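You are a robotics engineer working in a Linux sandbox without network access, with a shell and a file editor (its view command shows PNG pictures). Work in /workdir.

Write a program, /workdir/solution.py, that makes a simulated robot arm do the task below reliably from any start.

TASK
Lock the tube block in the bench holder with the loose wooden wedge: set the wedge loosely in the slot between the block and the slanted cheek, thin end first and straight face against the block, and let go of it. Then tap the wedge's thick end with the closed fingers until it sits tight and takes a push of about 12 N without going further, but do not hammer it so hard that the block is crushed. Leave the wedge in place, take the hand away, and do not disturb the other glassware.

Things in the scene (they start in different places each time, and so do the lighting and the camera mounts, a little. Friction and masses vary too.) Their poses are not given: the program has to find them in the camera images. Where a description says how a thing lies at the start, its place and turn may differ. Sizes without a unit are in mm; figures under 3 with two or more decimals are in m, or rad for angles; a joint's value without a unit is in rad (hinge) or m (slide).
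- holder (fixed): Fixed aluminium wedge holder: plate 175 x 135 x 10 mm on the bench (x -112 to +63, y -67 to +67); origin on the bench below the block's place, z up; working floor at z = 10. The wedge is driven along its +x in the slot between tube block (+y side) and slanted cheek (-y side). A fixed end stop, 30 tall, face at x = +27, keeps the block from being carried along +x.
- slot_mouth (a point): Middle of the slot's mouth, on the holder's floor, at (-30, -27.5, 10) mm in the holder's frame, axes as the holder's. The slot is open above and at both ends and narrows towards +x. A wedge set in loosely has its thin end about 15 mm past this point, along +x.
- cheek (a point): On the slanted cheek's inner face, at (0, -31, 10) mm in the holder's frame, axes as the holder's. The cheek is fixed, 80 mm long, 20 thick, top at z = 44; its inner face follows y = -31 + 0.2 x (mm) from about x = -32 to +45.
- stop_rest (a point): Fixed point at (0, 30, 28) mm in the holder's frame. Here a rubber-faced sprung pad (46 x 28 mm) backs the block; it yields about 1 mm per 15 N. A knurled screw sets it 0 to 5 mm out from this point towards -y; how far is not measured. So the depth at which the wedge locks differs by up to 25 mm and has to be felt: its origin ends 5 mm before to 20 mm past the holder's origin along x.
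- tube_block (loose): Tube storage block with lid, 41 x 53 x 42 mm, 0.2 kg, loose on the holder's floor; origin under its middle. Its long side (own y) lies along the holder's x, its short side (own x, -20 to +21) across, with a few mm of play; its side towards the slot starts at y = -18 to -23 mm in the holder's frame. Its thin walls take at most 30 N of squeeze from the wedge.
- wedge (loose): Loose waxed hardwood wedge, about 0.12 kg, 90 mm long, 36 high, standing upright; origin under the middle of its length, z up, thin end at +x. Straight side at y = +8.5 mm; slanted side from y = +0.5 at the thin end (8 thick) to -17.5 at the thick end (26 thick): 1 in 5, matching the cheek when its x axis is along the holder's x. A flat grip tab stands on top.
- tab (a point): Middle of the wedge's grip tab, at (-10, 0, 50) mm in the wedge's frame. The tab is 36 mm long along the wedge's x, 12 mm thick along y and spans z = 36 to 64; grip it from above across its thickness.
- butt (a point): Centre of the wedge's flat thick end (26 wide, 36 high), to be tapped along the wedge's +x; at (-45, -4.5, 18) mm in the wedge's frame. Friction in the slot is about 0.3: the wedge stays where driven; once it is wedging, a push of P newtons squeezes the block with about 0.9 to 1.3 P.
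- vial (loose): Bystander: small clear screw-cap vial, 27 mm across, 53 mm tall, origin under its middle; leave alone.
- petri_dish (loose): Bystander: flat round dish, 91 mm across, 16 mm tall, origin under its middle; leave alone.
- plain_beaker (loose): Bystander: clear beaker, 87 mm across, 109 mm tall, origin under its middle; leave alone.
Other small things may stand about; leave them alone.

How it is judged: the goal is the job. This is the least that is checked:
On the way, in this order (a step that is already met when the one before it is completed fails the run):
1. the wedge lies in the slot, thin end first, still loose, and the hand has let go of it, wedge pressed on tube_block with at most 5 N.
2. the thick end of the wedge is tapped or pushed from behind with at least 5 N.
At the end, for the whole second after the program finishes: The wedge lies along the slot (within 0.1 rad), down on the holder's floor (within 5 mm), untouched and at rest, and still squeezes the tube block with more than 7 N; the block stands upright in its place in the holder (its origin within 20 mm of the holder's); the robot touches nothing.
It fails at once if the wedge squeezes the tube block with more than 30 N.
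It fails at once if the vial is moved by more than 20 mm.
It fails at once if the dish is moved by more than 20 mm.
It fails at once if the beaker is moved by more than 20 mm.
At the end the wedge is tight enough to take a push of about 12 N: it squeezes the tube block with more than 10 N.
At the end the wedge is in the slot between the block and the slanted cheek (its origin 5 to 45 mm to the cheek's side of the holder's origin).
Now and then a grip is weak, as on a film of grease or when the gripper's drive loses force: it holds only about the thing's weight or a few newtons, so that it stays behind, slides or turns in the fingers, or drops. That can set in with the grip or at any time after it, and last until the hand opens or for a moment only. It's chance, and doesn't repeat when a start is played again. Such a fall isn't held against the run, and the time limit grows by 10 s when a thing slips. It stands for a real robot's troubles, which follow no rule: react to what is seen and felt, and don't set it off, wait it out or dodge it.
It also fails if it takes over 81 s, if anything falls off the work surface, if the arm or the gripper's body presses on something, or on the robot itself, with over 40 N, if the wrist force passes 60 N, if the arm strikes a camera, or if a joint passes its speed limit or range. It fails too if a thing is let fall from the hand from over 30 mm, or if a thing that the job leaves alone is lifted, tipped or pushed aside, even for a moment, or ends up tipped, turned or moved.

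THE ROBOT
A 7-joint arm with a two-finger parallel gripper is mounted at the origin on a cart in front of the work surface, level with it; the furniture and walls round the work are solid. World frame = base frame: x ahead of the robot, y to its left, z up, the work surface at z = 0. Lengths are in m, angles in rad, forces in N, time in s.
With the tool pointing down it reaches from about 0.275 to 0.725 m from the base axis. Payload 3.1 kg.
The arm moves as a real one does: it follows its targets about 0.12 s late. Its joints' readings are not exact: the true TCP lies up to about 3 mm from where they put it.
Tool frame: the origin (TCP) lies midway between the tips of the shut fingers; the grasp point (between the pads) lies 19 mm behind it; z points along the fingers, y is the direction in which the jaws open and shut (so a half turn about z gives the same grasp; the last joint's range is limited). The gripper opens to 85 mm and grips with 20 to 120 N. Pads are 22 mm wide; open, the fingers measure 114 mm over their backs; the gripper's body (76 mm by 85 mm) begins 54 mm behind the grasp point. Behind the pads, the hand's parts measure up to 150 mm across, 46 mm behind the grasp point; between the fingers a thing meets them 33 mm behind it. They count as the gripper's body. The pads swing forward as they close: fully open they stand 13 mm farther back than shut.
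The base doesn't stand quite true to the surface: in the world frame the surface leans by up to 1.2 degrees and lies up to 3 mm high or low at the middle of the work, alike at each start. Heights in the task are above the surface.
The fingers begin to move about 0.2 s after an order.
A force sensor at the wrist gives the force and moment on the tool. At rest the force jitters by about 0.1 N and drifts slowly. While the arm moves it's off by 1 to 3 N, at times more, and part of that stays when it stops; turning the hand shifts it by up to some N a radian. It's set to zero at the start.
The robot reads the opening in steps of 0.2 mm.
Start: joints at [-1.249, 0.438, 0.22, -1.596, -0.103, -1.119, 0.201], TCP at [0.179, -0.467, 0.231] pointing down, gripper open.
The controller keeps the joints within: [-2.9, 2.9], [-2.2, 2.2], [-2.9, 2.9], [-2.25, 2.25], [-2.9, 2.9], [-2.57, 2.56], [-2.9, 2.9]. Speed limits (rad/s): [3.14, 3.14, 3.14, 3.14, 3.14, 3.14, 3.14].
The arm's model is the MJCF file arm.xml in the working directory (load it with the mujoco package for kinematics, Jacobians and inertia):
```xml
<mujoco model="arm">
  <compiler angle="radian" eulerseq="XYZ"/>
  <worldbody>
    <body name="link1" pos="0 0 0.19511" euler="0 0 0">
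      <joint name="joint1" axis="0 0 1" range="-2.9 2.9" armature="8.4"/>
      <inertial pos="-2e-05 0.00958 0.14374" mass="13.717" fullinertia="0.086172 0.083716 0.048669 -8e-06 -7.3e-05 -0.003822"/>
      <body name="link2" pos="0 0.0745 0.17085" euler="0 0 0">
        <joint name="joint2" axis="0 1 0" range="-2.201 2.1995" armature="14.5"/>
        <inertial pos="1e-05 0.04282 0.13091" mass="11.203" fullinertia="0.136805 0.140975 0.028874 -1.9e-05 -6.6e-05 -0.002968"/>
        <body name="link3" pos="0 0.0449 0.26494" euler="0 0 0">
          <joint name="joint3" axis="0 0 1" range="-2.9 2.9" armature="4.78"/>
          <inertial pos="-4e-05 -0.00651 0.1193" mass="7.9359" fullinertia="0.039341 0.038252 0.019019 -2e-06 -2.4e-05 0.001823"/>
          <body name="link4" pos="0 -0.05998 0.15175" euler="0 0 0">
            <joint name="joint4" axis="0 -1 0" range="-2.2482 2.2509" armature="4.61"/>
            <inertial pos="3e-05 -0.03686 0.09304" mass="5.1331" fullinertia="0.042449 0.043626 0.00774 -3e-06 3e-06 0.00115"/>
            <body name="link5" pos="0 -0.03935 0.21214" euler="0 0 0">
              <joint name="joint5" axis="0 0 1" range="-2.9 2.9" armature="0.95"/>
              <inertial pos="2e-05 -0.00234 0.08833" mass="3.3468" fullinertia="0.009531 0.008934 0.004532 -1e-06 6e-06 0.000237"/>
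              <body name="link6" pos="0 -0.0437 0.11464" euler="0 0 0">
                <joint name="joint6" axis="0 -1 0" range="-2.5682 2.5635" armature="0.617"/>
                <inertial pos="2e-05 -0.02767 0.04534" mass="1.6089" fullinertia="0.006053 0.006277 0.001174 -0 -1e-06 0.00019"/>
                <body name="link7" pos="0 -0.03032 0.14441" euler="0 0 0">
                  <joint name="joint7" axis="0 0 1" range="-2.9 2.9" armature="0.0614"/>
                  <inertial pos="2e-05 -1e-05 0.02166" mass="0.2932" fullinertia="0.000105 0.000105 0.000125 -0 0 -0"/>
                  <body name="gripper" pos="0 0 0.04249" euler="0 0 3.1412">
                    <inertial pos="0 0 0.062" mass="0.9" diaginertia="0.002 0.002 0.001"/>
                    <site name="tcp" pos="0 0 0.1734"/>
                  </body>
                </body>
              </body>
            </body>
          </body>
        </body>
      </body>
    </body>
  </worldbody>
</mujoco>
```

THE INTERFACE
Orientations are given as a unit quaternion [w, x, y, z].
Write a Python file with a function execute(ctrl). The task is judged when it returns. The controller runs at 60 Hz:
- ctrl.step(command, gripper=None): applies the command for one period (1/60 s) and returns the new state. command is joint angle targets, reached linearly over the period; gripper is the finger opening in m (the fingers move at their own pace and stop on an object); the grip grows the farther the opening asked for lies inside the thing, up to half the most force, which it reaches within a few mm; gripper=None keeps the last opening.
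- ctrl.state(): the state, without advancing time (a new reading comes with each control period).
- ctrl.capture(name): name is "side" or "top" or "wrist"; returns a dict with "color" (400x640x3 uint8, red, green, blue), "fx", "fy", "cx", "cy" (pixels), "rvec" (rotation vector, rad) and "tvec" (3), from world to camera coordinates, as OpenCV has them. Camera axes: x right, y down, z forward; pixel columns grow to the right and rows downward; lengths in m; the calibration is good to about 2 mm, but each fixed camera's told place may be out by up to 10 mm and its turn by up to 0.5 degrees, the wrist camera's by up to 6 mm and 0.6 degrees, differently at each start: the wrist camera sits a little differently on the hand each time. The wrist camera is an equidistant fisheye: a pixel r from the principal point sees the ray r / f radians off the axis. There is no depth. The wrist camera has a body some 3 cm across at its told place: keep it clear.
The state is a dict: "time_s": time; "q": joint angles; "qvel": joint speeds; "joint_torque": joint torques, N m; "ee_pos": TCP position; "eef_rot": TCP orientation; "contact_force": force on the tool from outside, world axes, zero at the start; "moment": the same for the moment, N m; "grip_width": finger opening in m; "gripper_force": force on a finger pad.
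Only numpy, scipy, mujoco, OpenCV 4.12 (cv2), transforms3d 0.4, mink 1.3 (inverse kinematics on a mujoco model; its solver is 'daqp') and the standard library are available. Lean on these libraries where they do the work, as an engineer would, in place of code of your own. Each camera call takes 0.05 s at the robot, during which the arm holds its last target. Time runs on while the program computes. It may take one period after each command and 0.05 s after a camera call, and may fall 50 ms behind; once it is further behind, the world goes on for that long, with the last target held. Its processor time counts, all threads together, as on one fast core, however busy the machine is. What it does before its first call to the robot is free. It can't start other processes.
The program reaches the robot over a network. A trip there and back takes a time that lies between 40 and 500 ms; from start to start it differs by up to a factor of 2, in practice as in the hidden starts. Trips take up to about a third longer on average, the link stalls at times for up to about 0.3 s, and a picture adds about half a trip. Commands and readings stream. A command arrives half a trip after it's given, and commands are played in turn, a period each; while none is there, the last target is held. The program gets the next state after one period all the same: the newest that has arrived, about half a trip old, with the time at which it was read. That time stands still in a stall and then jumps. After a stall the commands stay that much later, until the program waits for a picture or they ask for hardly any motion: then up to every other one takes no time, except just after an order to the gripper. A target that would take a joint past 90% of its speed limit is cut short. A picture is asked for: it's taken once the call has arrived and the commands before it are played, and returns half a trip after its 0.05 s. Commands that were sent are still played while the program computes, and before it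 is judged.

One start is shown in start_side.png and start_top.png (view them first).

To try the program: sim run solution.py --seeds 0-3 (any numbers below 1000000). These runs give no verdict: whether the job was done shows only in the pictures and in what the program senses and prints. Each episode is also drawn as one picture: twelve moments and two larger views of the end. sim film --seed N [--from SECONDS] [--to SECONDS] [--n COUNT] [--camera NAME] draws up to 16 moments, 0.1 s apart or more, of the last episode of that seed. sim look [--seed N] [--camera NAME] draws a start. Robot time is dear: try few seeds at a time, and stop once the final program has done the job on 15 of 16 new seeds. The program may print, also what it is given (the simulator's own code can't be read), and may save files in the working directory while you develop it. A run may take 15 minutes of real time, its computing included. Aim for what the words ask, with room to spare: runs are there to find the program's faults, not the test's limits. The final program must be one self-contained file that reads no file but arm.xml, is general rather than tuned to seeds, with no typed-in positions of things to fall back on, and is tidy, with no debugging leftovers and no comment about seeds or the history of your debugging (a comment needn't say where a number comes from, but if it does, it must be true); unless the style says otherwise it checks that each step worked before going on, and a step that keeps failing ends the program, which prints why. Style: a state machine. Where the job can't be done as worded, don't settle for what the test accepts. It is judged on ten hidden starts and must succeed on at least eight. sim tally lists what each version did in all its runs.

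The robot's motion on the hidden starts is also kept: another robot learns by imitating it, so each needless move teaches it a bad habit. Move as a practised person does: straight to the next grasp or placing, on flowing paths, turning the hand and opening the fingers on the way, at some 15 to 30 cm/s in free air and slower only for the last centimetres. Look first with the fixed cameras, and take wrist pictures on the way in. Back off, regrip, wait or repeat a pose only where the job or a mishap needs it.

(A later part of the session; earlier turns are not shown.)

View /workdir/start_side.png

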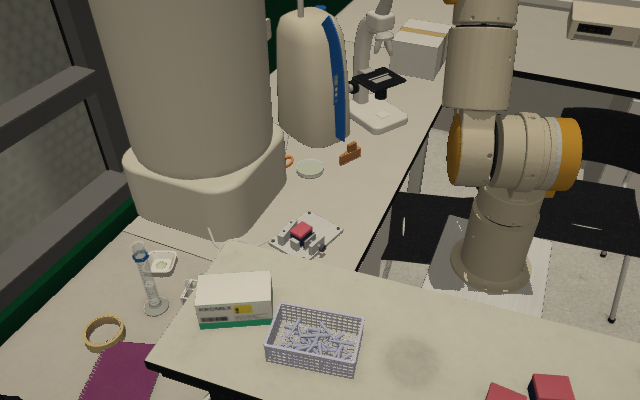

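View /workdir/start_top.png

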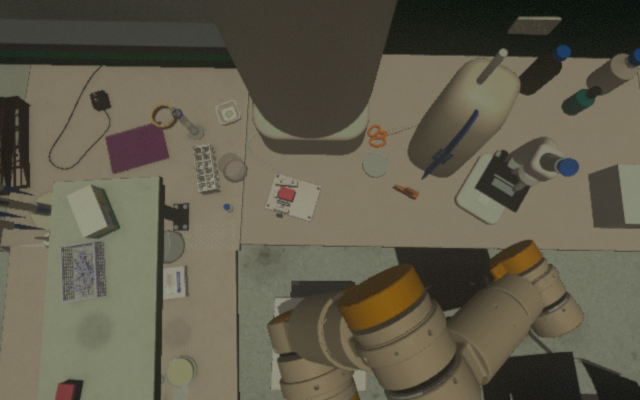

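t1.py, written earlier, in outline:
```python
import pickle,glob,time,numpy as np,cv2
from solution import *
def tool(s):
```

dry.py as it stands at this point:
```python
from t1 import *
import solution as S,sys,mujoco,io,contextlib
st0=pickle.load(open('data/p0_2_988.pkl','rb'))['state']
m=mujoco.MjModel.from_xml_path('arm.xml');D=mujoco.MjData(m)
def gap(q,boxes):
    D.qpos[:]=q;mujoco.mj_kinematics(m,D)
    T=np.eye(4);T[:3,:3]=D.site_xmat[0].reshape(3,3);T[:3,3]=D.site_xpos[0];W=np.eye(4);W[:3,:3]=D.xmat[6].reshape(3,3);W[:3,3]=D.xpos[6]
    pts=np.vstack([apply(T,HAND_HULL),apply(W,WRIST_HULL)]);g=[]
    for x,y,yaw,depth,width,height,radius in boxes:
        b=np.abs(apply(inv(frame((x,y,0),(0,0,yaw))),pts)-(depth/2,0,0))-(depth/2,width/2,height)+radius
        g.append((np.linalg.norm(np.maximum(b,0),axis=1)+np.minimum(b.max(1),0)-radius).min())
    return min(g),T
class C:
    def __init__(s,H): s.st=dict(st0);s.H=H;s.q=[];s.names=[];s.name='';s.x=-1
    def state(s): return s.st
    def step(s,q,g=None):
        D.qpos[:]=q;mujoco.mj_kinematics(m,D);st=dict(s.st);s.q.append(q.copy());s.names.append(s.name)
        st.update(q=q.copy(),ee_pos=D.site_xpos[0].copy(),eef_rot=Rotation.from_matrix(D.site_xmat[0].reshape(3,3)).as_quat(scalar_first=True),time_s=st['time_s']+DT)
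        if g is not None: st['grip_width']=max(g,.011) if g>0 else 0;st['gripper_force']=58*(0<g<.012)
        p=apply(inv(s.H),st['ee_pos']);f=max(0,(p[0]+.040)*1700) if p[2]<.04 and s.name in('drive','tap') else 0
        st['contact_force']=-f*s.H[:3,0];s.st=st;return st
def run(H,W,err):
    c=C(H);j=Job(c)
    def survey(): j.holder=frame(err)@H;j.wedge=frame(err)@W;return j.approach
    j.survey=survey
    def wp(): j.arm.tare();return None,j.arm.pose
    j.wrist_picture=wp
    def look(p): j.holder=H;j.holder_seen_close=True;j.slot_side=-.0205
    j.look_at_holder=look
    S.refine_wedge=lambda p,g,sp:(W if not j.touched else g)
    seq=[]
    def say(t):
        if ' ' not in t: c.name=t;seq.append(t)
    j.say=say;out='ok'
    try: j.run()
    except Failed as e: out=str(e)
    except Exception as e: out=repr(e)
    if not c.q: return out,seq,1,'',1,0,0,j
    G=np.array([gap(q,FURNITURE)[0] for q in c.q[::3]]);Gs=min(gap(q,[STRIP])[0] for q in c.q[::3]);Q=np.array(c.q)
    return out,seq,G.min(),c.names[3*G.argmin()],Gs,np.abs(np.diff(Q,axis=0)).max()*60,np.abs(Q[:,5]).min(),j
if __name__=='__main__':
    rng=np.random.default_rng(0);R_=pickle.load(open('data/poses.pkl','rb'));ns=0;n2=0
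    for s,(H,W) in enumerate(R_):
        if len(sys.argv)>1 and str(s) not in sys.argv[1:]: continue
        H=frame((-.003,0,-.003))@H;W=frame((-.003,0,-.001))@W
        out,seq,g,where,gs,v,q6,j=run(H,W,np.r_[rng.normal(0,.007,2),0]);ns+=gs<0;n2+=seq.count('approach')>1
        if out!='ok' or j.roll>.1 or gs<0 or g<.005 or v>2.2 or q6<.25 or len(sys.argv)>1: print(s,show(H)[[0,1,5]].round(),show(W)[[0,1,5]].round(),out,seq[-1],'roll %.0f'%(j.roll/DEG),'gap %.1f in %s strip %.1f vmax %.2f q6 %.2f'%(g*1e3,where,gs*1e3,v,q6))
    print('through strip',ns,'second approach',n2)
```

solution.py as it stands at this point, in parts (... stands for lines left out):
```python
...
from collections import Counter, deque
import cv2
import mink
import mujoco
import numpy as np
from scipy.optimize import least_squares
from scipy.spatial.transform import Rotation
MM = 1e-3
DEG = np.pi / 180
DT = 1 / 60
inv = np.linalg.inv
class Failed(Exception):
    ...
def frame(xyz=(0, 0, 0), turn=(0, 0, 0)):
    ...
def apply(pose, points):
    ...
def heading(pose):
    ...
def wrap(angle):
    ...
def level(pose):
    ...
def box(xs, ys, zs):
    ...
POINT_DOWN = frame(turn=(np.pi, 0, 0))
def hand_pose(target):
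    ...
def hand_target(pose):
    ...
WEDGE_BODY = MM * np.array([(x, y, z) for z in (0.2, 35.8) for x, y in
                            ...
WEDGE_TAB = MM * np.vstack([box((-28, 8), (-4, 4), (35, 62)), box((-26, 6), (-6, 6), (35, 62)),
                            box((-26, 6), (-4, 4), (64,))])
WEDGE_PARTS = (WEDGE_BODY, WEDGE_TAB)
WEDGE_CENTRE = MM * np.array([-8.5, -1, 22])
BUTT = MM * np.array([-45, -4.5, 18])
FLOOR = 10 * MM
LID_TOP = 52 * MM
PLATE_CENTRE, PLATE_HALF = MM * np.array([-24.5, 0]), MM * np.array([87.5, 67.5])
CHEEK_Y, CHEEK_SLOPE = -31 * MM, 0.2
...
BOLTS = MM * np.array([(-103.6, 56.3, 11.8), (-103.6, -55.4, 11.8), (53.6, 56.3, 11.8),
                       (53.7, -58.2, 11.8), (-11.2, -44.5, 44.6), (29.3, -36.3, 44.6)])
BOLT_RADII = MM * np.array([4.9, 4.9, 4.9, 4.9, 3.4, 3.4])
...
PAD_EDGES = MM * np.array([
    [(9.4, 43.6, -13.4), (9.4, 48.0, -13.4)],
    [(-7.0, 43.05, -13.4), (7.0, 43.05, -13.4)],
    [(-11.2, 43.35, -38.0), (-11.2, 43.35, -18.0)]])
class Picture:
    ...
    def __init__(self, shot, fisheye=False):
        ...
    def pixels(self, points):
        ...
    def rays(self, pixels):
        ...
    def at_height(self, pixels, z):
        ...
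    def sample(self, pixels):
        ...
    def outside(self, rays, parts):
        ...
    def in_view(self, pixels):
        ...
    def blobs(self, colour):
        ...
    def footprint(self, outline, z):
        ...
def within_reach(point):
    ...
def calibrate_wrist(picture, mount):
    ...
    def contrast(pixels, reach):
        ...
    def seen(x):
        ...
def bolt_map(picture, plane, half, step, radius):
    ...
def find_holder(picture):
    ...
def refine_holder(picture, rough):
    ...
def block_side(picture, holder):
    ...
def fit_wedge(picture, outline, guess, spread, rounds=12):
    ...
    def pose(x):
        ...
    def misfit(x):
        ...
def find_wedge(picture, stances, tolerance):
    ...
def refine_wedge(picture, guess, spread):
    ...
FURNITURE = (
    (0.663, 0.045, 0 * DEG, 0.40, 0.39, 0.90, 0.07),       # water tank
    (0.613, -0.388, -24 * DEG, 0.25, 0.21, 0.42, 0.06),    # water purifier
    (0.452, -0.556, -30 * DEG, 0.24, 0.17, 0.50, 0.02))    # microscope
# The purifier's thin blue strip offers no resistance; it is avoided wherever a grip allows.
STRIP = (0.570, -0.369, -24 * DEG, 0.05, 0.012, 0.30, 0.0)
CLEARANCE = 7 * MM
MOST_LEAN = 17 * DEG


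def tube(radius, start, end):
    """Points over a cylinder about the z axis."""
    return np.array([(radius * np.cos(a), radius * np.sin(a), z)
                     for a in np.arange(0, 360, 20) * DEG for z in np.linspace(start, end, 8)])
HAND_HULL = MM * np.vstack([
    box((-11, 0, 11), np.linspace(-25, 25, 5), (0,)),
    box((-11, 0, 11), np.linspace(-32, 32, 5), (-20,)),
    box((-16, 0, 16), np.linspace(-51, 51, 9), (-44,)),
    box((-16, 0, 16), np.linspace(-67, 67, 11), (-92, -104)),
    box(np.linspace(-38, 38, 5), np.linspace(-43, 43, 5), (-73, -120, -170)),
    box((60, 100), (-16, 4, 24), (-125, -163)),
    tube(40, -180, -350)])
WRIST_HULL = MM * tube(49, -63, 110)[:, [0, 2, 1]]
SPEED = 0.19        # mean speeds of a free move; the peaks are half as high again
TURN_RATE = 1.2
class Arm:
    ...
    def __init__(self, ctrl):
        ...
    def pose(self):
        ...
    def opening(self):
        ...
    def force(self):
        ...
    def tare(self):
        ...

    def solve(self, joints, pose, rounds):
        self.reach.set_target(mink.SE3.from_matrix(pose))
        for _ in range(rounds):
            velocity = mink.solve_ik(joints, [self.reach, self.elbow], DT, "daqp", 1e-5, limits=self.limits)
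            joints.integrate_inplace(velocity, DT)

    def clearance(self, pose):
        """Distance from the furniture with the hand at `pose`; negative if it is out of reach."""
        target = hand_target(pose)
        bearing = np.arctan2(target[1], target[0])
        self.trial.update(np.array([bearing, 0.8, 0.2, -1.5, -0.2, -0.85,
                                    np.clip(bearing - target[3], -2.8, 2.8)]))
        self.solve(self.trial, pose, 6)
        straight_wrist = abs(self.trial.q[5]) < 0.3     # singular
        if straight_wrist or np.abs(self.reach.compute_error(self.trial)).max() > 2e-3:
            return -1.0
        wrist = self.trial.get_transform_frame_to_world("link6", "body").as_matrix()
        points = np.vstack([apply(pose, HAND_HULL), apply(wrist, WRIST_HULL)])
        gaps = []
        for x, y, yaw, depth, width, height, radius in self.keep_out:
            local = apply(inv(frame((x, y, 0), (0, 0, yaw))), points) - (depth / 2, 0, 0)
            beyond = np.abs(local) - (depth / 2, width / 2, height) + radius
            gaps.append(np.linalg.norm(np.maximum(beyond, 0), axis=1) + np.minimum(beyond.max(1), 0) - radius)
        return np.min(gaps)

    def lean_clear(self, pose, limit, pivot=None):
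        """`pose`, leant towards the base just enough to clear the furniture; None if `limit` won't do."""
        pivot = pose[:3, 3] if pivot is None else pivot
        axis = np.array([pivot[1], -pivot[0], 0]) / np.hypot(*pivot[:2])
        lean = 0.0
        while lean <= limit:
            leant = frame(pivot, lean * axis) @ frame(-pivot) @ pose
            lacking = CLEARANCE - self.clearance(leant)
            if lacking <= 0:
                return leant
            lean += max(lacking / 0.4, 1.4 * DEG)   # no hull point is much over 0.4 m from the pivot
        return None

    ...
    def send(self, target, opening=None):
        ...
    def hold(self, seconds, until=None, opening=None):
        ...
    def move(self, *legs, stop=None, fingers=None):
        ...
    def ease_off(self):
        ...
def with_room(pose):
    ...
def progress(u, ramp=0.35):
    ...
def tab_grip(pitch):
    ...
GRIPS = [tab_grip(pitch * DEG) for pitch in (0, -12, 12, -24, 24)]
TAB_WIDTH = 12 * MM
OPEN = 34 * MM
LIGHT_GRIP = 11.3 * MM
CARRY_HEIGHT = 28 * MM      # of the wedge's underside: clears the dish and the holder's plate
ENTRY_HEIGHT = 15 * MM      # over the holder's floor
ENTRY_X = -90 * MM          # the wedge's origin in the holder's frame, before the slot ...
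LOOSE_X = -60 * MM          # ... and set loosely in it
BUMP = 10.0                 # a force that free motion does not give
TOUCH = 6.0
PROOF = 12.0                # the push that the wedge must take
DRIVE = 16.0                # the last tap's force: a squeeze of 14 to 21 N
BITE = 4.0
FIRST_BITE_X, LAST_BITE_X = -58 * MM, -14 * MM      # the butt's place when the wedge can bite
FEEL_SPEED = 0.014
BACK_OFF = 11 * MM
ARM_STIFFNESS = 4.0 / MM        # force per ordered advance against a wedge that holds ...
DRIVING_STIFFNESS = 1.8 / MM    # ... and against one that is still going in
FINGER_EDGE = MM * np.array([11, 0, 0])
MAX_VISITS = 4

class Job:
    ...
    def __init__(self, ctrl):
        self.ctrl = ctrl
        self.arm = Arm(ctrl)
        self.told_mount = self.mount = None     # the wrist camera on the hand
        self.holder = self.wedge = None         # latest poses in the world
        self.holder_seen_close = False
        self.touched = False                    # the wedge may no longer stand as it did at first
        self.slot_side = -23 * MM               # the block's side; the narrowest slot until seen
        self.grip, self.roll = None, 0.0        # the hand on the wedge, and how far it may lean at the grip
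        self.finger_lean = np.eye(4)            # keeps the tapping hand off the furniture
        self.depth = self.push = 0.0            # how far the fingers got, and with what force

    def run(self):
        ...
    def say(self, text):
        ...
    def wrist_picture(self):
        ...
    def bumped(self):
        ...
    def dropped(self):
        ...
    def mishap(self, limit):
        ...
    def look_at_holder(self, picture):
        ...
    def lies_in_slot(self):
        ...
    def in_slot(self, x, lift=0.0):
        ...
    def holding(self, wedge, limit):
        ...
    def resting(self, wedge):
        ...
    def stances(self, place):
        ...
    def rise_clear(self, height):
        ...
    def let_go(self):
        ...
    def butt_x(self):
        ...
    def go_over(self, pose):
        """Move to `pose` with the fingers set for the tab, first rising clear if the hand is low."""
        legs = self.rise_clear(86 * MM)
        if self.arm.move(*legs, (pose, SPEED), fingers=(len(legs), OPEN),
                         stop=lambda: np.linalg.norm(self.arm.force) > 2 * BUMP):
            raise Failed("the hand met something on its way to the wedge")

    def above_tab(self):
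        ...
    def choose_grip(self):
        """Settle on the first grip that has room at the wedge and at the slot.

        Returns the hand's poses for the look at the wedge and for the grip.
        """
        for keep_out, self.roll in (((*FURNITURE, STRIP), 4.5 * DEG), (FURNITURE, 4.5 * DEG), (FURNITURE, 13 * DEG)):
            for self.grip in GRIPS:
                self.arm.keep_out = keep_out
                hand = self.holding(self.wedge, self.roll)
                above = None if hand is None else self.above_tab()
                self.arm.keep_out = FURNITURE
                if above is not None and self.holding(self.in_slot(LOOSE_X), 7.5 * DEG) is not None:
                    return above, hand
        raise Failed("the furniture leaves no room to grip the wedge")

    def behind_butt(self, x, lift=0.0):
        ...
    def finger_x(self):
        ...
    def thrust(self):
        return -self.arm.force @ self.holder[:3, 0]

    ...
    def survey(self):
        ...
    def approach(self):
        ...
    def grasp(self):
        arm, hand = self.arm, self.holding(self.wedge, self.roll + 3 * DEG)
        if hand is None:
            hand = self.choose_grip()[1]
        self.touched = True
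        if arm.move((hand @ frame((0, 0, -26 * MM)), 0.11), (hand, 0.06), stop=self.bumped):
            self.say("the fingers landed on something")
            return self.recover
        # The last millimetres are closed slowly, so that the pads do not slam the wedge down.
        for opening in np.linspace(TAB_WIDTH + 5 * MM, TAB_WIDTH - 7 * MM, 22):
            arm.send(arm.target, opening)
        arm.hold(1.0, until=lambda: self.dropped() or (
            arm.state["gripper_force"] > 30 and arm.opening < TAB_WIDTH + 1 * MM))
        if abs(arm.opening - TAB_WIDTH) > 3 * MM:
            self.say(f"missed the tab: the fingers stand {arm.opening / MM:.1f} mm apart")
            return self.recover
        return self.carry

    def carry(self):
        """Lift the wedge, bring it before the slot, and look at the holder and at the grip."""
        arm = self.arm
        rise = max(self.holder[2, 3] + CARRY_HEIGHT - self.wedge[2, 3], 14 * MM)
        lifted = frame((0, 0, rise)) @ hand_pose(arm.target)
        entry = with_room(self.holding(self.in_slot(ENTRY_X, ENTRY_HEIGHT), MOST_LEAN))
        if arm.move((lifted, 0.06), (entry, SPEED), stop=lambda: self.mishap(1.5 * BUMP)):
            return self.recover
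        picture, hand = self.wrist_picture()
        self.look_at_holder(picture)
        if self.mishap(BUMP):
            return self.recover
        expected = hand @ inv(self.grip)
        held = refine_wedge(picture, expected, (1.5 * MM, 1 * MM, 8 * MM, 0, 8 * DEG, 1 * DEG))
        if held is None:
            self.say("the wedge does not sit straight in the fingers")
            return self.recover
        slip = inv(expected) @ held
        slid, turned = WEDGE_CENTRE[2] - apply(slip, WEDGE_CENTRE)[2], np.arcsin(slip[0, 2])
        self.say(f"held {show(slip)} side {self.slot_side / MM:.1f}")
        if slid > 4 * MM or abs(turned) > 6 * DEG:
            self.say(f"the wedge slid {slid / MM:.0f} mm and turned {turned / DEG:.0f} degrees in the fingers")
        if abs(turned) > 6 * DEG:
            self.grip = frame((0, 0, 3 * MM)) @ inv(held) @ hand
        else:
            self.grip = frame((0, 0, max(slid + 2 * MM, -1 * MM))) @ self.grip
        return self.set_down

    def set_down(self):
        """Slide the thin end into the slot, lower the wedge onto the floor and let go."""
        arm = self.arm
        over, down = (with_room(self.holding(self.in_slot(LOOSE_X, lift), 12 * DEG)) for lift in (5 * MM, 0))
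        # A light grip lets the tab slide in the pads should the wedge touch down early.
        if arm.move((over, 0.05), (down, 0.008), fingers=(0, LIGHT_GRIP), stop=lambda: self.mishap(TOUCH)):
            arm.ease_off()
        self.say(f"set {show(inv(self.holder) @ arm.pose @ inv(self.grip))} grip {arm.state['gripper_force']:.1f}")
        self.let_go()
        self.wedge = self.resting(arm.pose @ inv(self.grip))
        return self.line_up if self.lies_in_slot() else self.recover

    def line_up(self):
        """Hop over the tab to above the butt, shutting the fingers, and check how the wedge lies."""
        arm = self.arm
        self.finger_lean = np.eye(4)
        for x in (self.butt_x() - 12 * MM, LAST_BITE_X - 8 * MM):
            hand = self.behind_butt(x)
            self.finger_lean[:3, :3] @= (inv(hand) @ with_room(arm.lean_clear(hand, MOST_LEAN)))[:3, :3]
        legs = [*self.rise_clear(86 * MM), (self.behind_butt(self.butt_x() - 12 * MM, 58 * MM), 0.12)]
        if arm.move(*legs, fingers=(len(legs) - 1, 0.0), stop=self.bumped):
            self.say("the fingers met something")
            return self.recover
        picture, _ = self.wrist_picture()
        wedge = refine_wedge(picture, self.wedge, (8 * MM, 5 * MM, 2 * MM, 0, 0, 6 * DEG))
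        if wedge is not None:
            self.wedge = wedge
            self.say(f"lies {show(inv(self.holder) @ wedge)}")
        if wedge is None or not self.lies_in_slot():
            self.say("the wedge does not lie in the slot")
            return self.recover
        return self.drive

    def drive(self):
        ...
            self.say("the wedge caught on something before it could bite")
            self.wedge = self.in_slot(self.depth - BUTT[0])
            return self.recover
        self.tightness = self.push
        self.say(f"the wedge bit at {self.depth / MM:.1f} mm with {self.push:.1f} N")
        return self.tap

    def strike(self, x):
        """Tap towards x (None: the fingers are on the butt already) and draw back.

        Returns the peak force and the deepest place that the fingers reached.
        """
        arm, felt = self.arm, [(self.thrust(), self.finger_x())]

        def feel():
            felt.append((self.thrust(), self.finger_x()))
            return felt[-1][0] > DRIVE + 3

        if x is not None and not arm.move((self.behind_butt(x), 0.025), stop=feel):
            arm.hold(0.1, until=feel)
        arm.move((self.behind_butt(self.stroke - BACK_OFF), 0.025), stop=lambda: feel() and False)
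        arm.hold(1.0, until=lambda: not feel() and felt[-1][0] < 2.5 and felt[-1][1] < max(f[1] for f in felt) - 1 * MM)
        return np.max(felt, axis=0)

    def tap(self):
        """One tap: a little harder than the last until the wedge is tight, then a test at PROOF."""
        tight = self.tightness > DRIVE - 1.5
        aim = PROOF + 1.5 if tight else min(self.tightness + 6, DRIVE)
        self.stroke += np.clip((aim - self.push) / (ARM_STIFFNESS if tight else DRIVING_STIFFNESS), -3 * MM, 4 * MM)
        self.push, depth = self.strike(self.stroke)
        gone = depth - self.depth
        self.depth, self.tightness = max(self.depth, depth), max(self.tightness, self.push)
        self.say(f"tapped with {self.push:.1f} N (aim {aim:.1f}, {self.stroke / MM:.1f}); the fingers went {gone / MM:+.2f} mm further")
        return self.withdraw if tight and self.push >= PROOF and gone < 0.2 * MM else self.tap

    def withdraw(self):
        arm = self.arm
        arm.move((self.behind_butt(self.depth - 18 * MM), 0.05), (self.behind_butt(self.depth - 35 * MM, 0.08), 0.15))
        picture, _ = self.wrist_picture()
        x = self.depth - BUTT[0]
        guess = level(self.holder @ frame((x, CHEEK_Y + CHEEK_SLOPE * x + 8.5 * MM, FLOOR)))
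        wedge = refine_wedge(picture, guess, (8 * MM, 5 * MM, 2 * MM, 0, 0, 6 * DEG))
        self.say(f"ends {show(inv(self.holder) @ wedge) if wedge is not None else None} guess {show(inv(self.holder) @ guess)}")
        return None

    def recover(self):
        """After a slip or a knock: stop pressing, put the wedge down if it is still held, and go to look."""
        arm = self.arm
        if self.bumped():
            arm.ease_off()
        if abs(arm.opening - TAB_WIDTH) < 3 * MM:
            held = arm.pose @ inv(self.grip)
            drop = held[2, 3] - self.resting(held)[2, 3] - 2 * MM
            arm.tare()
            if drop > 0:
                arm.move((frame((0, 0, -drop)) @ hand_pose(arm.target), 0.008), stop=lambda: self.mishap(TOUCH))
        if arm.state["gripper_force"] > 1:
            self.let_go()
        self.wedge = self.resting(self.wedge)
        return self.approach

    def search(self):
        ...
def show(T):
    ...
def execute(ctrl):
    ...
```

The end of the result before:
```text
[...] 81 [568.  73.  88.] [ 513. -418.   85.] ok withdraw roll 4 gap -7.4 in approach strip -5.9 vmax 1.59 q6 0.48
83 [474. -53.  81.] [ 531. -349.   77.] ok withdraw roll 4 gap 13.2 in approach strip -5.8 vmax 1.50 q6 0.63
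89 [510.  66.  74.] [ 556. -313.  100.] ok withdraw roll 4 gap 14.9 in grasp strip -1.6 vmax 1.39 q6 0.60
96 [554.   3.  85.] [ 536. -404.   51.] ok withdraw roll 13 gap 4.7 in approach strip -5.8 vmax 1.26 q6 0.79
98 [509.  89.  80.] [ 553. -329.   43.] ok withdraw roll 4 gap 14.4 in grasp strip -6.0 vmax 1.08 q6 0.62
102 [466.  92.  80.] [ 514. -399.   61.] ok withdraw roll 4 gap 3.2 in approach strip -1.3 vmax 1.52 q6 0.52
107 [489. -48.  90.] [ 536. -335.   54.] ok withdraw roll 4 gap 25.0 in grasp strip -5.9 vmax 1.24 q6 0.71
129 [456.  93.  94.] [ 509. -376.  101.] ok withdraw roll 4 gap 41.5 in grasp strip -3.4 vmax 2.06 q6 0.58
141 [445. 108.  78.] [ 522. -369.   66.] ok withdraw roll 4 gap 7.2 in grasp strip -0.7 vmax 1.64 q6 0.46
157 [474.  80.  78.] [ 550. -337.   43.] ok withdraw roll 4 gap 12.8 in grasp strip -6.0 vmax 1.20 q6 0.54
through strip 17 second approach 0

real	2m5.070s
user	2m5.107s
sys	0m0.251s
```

```bash
cd /workdir; python - <<'E'
s=open('solution.py').read()
def rep(a,b):
    global s
    assert a in s,a
    s=s.replace(a,b)
rep("for keep_out, self.roll in (((*FURNITURE, STRIP), 4.5 * DEG), (FURNITURE, 4.5 * DEG), (FURNITURE, 13 * DEG)):","for keep_out, lean in (((*FURNITURE, STRIP), 6 * DEG), (FURNITURE, 6 * DEG), (FURNITURE, 15 * DEG)):")
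rep("self.holding(self.wedge, self.roll)\n","self.holding(self.wedge, lean)\n")
rep('''        arm, hand = self.arm, self.holding(self.wedge, self.roll + 3 * DEG)
        if hand is None:
            hand = self.choose_grip()[1]
''','''        arm, hand = self.arm, self.choose_grip()[1]
''')
rep("        self.grip, self.roll = None, 0.0        # the hand on the wedge, and how far it may lean at the grip\n","        self.grip = None                        # the hand's pose in the wedge's frame\n")
rep("MOST_LEAN = 17 * DEG","MOST_LEAN = 20 * DEG")
rep("def clearance(self, pose):","def clearance(self, pose, shut=False):")
rep("np.vstack([apply(pose, HAND_HULL), apply(wrist, WRIST_HULL)])","np.vstack([apply(pose, HAND_HULL * (1, 0.94 if shut else 1, 1)), apply(wrist, WRIST_HULL)])")
rep("def lean_clear(self, pose, limit, pivot=None):","def lean_clear(self, pose, limit, pivot=None, shut=False):")
rep("self.clearance(leant)","self.clearance(leant, shut)")
rep("with_room(arm.lean_clear(hand, MOST_LEAN))","with_room(arm.lean_clear(hand, MOST_LEAN, shut=True))")
rep('''        legs = self.rise_clear(86 * MM)
        if self.arm.move(*legs, (pose, SPEED), fingers=(len(legs), OPEN),
                         stop=lambda: np.linalg.norm(self.arm.force) > 2 * BUMP):
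''','''        arm = self.arm
        rise, legs = self.rise_clear(86 * MM), [(pose, SPEED)]
        way = hand_target(pose) - arm.target
        if np.linalg.norm(way[:2]) > 0.15 and any(
                arm.clearance(hand_pose(arm.target + share * way)) < 2 * CLEARANCE for share in (0.8, 0.9)):
            inward = -70 * MM * pose[:2, 3] / np.hypot(*pose[:2, 3])
            legs = [(frame((*inward, 10 * MM)) @ pose, SPEED), (pose, 0.09)]    # curve in from the open side
        if arm.move(*rise, *legs, fingers=(len(rise), OPEN), stop=lambda: np.linalg.norm(arm.force) > 2 * BUMP):
''')
a=s.index("    def strike(self");b=s.index("    def recover(self")
s=s[:a]+'''    def tap(self):
        """One tap: harder than the last until the wedge is tight, then a test that it takes PROOF."""
        tight = self.tightness > DRIVE - 1.5
        aim = PROOF + 1.5 if tight else min(self.tightness + 6, DRIVE)
        stiffness = ARM_STIFFNESS if tight else DRIVING_STIFFNESS
        self.stroke += np.clip((aim - self.push) / stiffness, -3 * MM, 4 * MM)
        if self.stroke > LAST_BITE_X + 8 * MM:
            raise Failed("the wedge goes through the slot without tightening")
        self.push, depth = self.strike(self.stroke)
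        further = depth - self.depth
        self.depth, self.tightness = max(self.depth, depth), max(self.tightness, self.push)
        self.say(f"tapped with {self.push:.1f} N; the wedge went {max(further, 0) / MM:.1f} mm further")
        return self.withdraw if tight and self.push >= PROOF and further < 0.25 * MM else self.tap

    def withdraw(self):
        """Take the hand away and see that the wedge has stayed where it was driven."""
        self.arm.move((self.behind_butt(self.depth - 18 * MM), 0.05),
                      (self.behind_butt(self.depth - 35 * MM, 80 * MM), 0.15))
        x = self.depth - BUTT[0]
        driven = level(self.holder @ frame((x, CHEEK_Y + CHEEK_SLOPE * x + 8.5 * MM, FLOOR)))
        wedge = refine_wedge(self.wrist_picture()[0], driven, (8 * MM, 5 * MM, 2 * MM, 0, 0, 6 * DEG))
        if wedge is None:
            raise Failed("the wedge felt tight, but the last picture does not confirm its place")
        off = inv(driven) @ wedge
        self.say(f"ends {show(inv(self.holder) @ wedge)} off {show(off)}")
        if np.abs(off[:3, 3]).max() > 4.5 * MM or abs(heading(off)) > 0.05:
            raise Failed("the wedge felt tight, but does not lie where it was driven")
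        self.say(f"locked, with the wedge's origin {x / MM:+.0f} mm along the slot")
        return None

'''+s[b:]
rep('''        return -self.arm.force @ self.holder[:3, 0]
''','''        """The push along the slot, less what is lost by the fingers pressing the wedge on the floor."""
        along, _, up = self.arm.force @ self.holder[:3, :3]
        return -along - SLOT_FRICTION * max(up, 0)

    def strike(self, x):
        """Tap towards the holder's x (None: the fingers are on the butt already) and draw back.

        Returns the peak push and the deepest place that the fingers reached.
        """
        arm, felt = self.arm, [(self.thrust(), self.finger_x())]

        def note():
            felt.append((self.thrust(), self.finger_x()))

        def too_hard():
            note()
            return felt[-1][0] > DRIVE + 2

        def clear():
            note()
            return felt[-1][0] < 2.5 and felt[-1][1] < np.max(felt, axis=0)[1] - 1 * MM

        if x is not None and not arm.move((self.behind_butt(x), 0.025), stop=too_hard):
            arm.hold(0.1, until=too_hard)
        arm.move((self.behind_butt(self.stroke - BACK_OFF), 0.025), stop=note)
        arm.hold(1.0, until=clear)
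        return np.max(felt, axis=0)
''')
rep("BITE = 4.0\n","BITE = 4.0\nSLOT_FRICTION = 0.3\n")
open('solution.py','w').write(s)
E
sed -i "s/'roll %.0f'%(j.roll\/DEG),//; s/ or j.roll>.1 or gs<0//" dry.py; python dry.py 14 23 24 46 50 57 73 81 96 102 137 129
cat > sq.py <<'E'
from t1 import *
import sys,os
for f in sys.argv[1:] or sorted(glob.glob('data/r_*'),key=os.path.getmtime):
    r=pickle.load(open(f,'rb'))
    if r['holder'] is None or not r['log']: continue
    Hi=inv(r['holder']);L=[l[2] for l in r['log']]
    P=np.array([apply(Hi@tool(s),FINGER_EDGE) for s in L])*1e3;F=np.array([s['contact_force'] for s in L])@r['holder'][:3,:3]
    low=np.flatnonzero((P[:,2]<34)&(P[:,0]>-75))
    if len(low)<200: continue
    f_=-F[low,0];f_-=np.median(f_[:20]);x=P[low,0];i=np.argmax(f_>6);k=np.arange(i-40,i+1);k=k[(f_[k]>1.5)&(k>np.flatnonzero(f_[:i]<1.2)[-1])]
    a,b=np.polyfit(x[k],f_[k],1);x0=-b/a
    print(f[7:-4],'slope %.2f bite0 %.1f deepest %.1f travel %.1f  peakP %.1f squeeze<=%.1f'%(a,x0,x.max(),x.max()-x0,f_.max(),3*(x.max()-x0)))
E
python sq.py
```

```text
14 [543. 129.  93.] [ 561. -347.   44.] ok withdraw gap 3.4 in drive strip -5.8 vmax 1.05 q6 0.78
23 [540. 126.  76.] [ 575. -341.   62.] ok withdraw gap 7.3 in grasp strip -5.9 vmax 1.09 q6 0.66
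24 [450. 132.  85.] [ 554. -340.   67.] ok withdraw gap 8.7 in grasp strip -6.0 vmax 1.38 q6 0.51
46 [519.  94.  88.] [ 519. -353.   72.] ok withdraw gap 24.2 in approach strip -4.8 vmax 2.09 q6 0.69
50 [548. -19.  95.] [ 427. -229.   65.] ok withdraw gap 9.1 in set_down strip 122.6 vmax 1.30 q6 0.61
57 [506. -80.  81.] [ 506. -398.   71.] ok withdraw gap 11.5 in approach strip -2.4 vmax 1.54 q6 0.73
73 [557.  77.  97.] [ 489. -142.   47.] ok withdraw gap 4.8 in line_up strip 137.6 vmax 1.23 q6 0.31
81 [568.  73.  88.] [ 513. -418.   85.] ok withdraw gap 3.3 in drive strip -5.4 vmax 1.52 q6 0.57
96 [554.   3.  85.] [ 536. -404.   51.] ok withdraw gap 7.8 in grasp strip -5.7 vmax 1.42 q6 0.79
102 [466.  92.  80.] [ 514. -399.   61.] ok withdraw gap 12.5 in approach strip -2.8 vmax 1.50 q6 0.52
129 [456.  93.  94.] [ 509. -376.  101.] ok withdraw gap 52.3 in grasp strip 7.2 vmax 1.98 q6 0.53
137 [563.  75.  88.] [ 460. -189.   90.] ok withdraw gap 2.9 in drive strip 126.7 vmax 1.29 q6 0.64
through strip 8 second approach 0
4580061 slope 1.58 bite0 -41.0 deepest -36.0 travel 5.0  peakP 7.8 squeeze<=15.0
4580007 slope 1.58 bite0 -41.0 deepest -32.2 travel 8.8  peakP 16.8 squeeze<=26.4
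931359 slope 1.78 bite0 -51.7 deepest -42.4 travel 9.2  peakP 16.1 squeeze<=27.6
8876563 slope 1.58 bite0 -50.9 deepest -42.5 travel 8.4  peakP 15.0 squeeze<=25.3
6645493 slope 1.84 bite0 -46.7 deepest -38.5 travel 8.2  peakP 14.9 squeeze<=24.6
8952801 slope 1.47 bite0 -30.9 deepest -21.7 travel 9.3  peakP 15.0 squeeze<=27.8
7788503 slope 1.68 bite0 -37.0 deepest -27.7 travel 9.3  peakP 14.6 squeeze<=28.0
7978602 slope 1.88 bite0 -46.4 deepest -37.6 travel 8.8  peakP 15.6 squeeze<=26.4
9635133 slope 1.63 bite0 -44.3 deepest -35.7 travel 8.6  peakP 16.7 squeeze<=25.9
```

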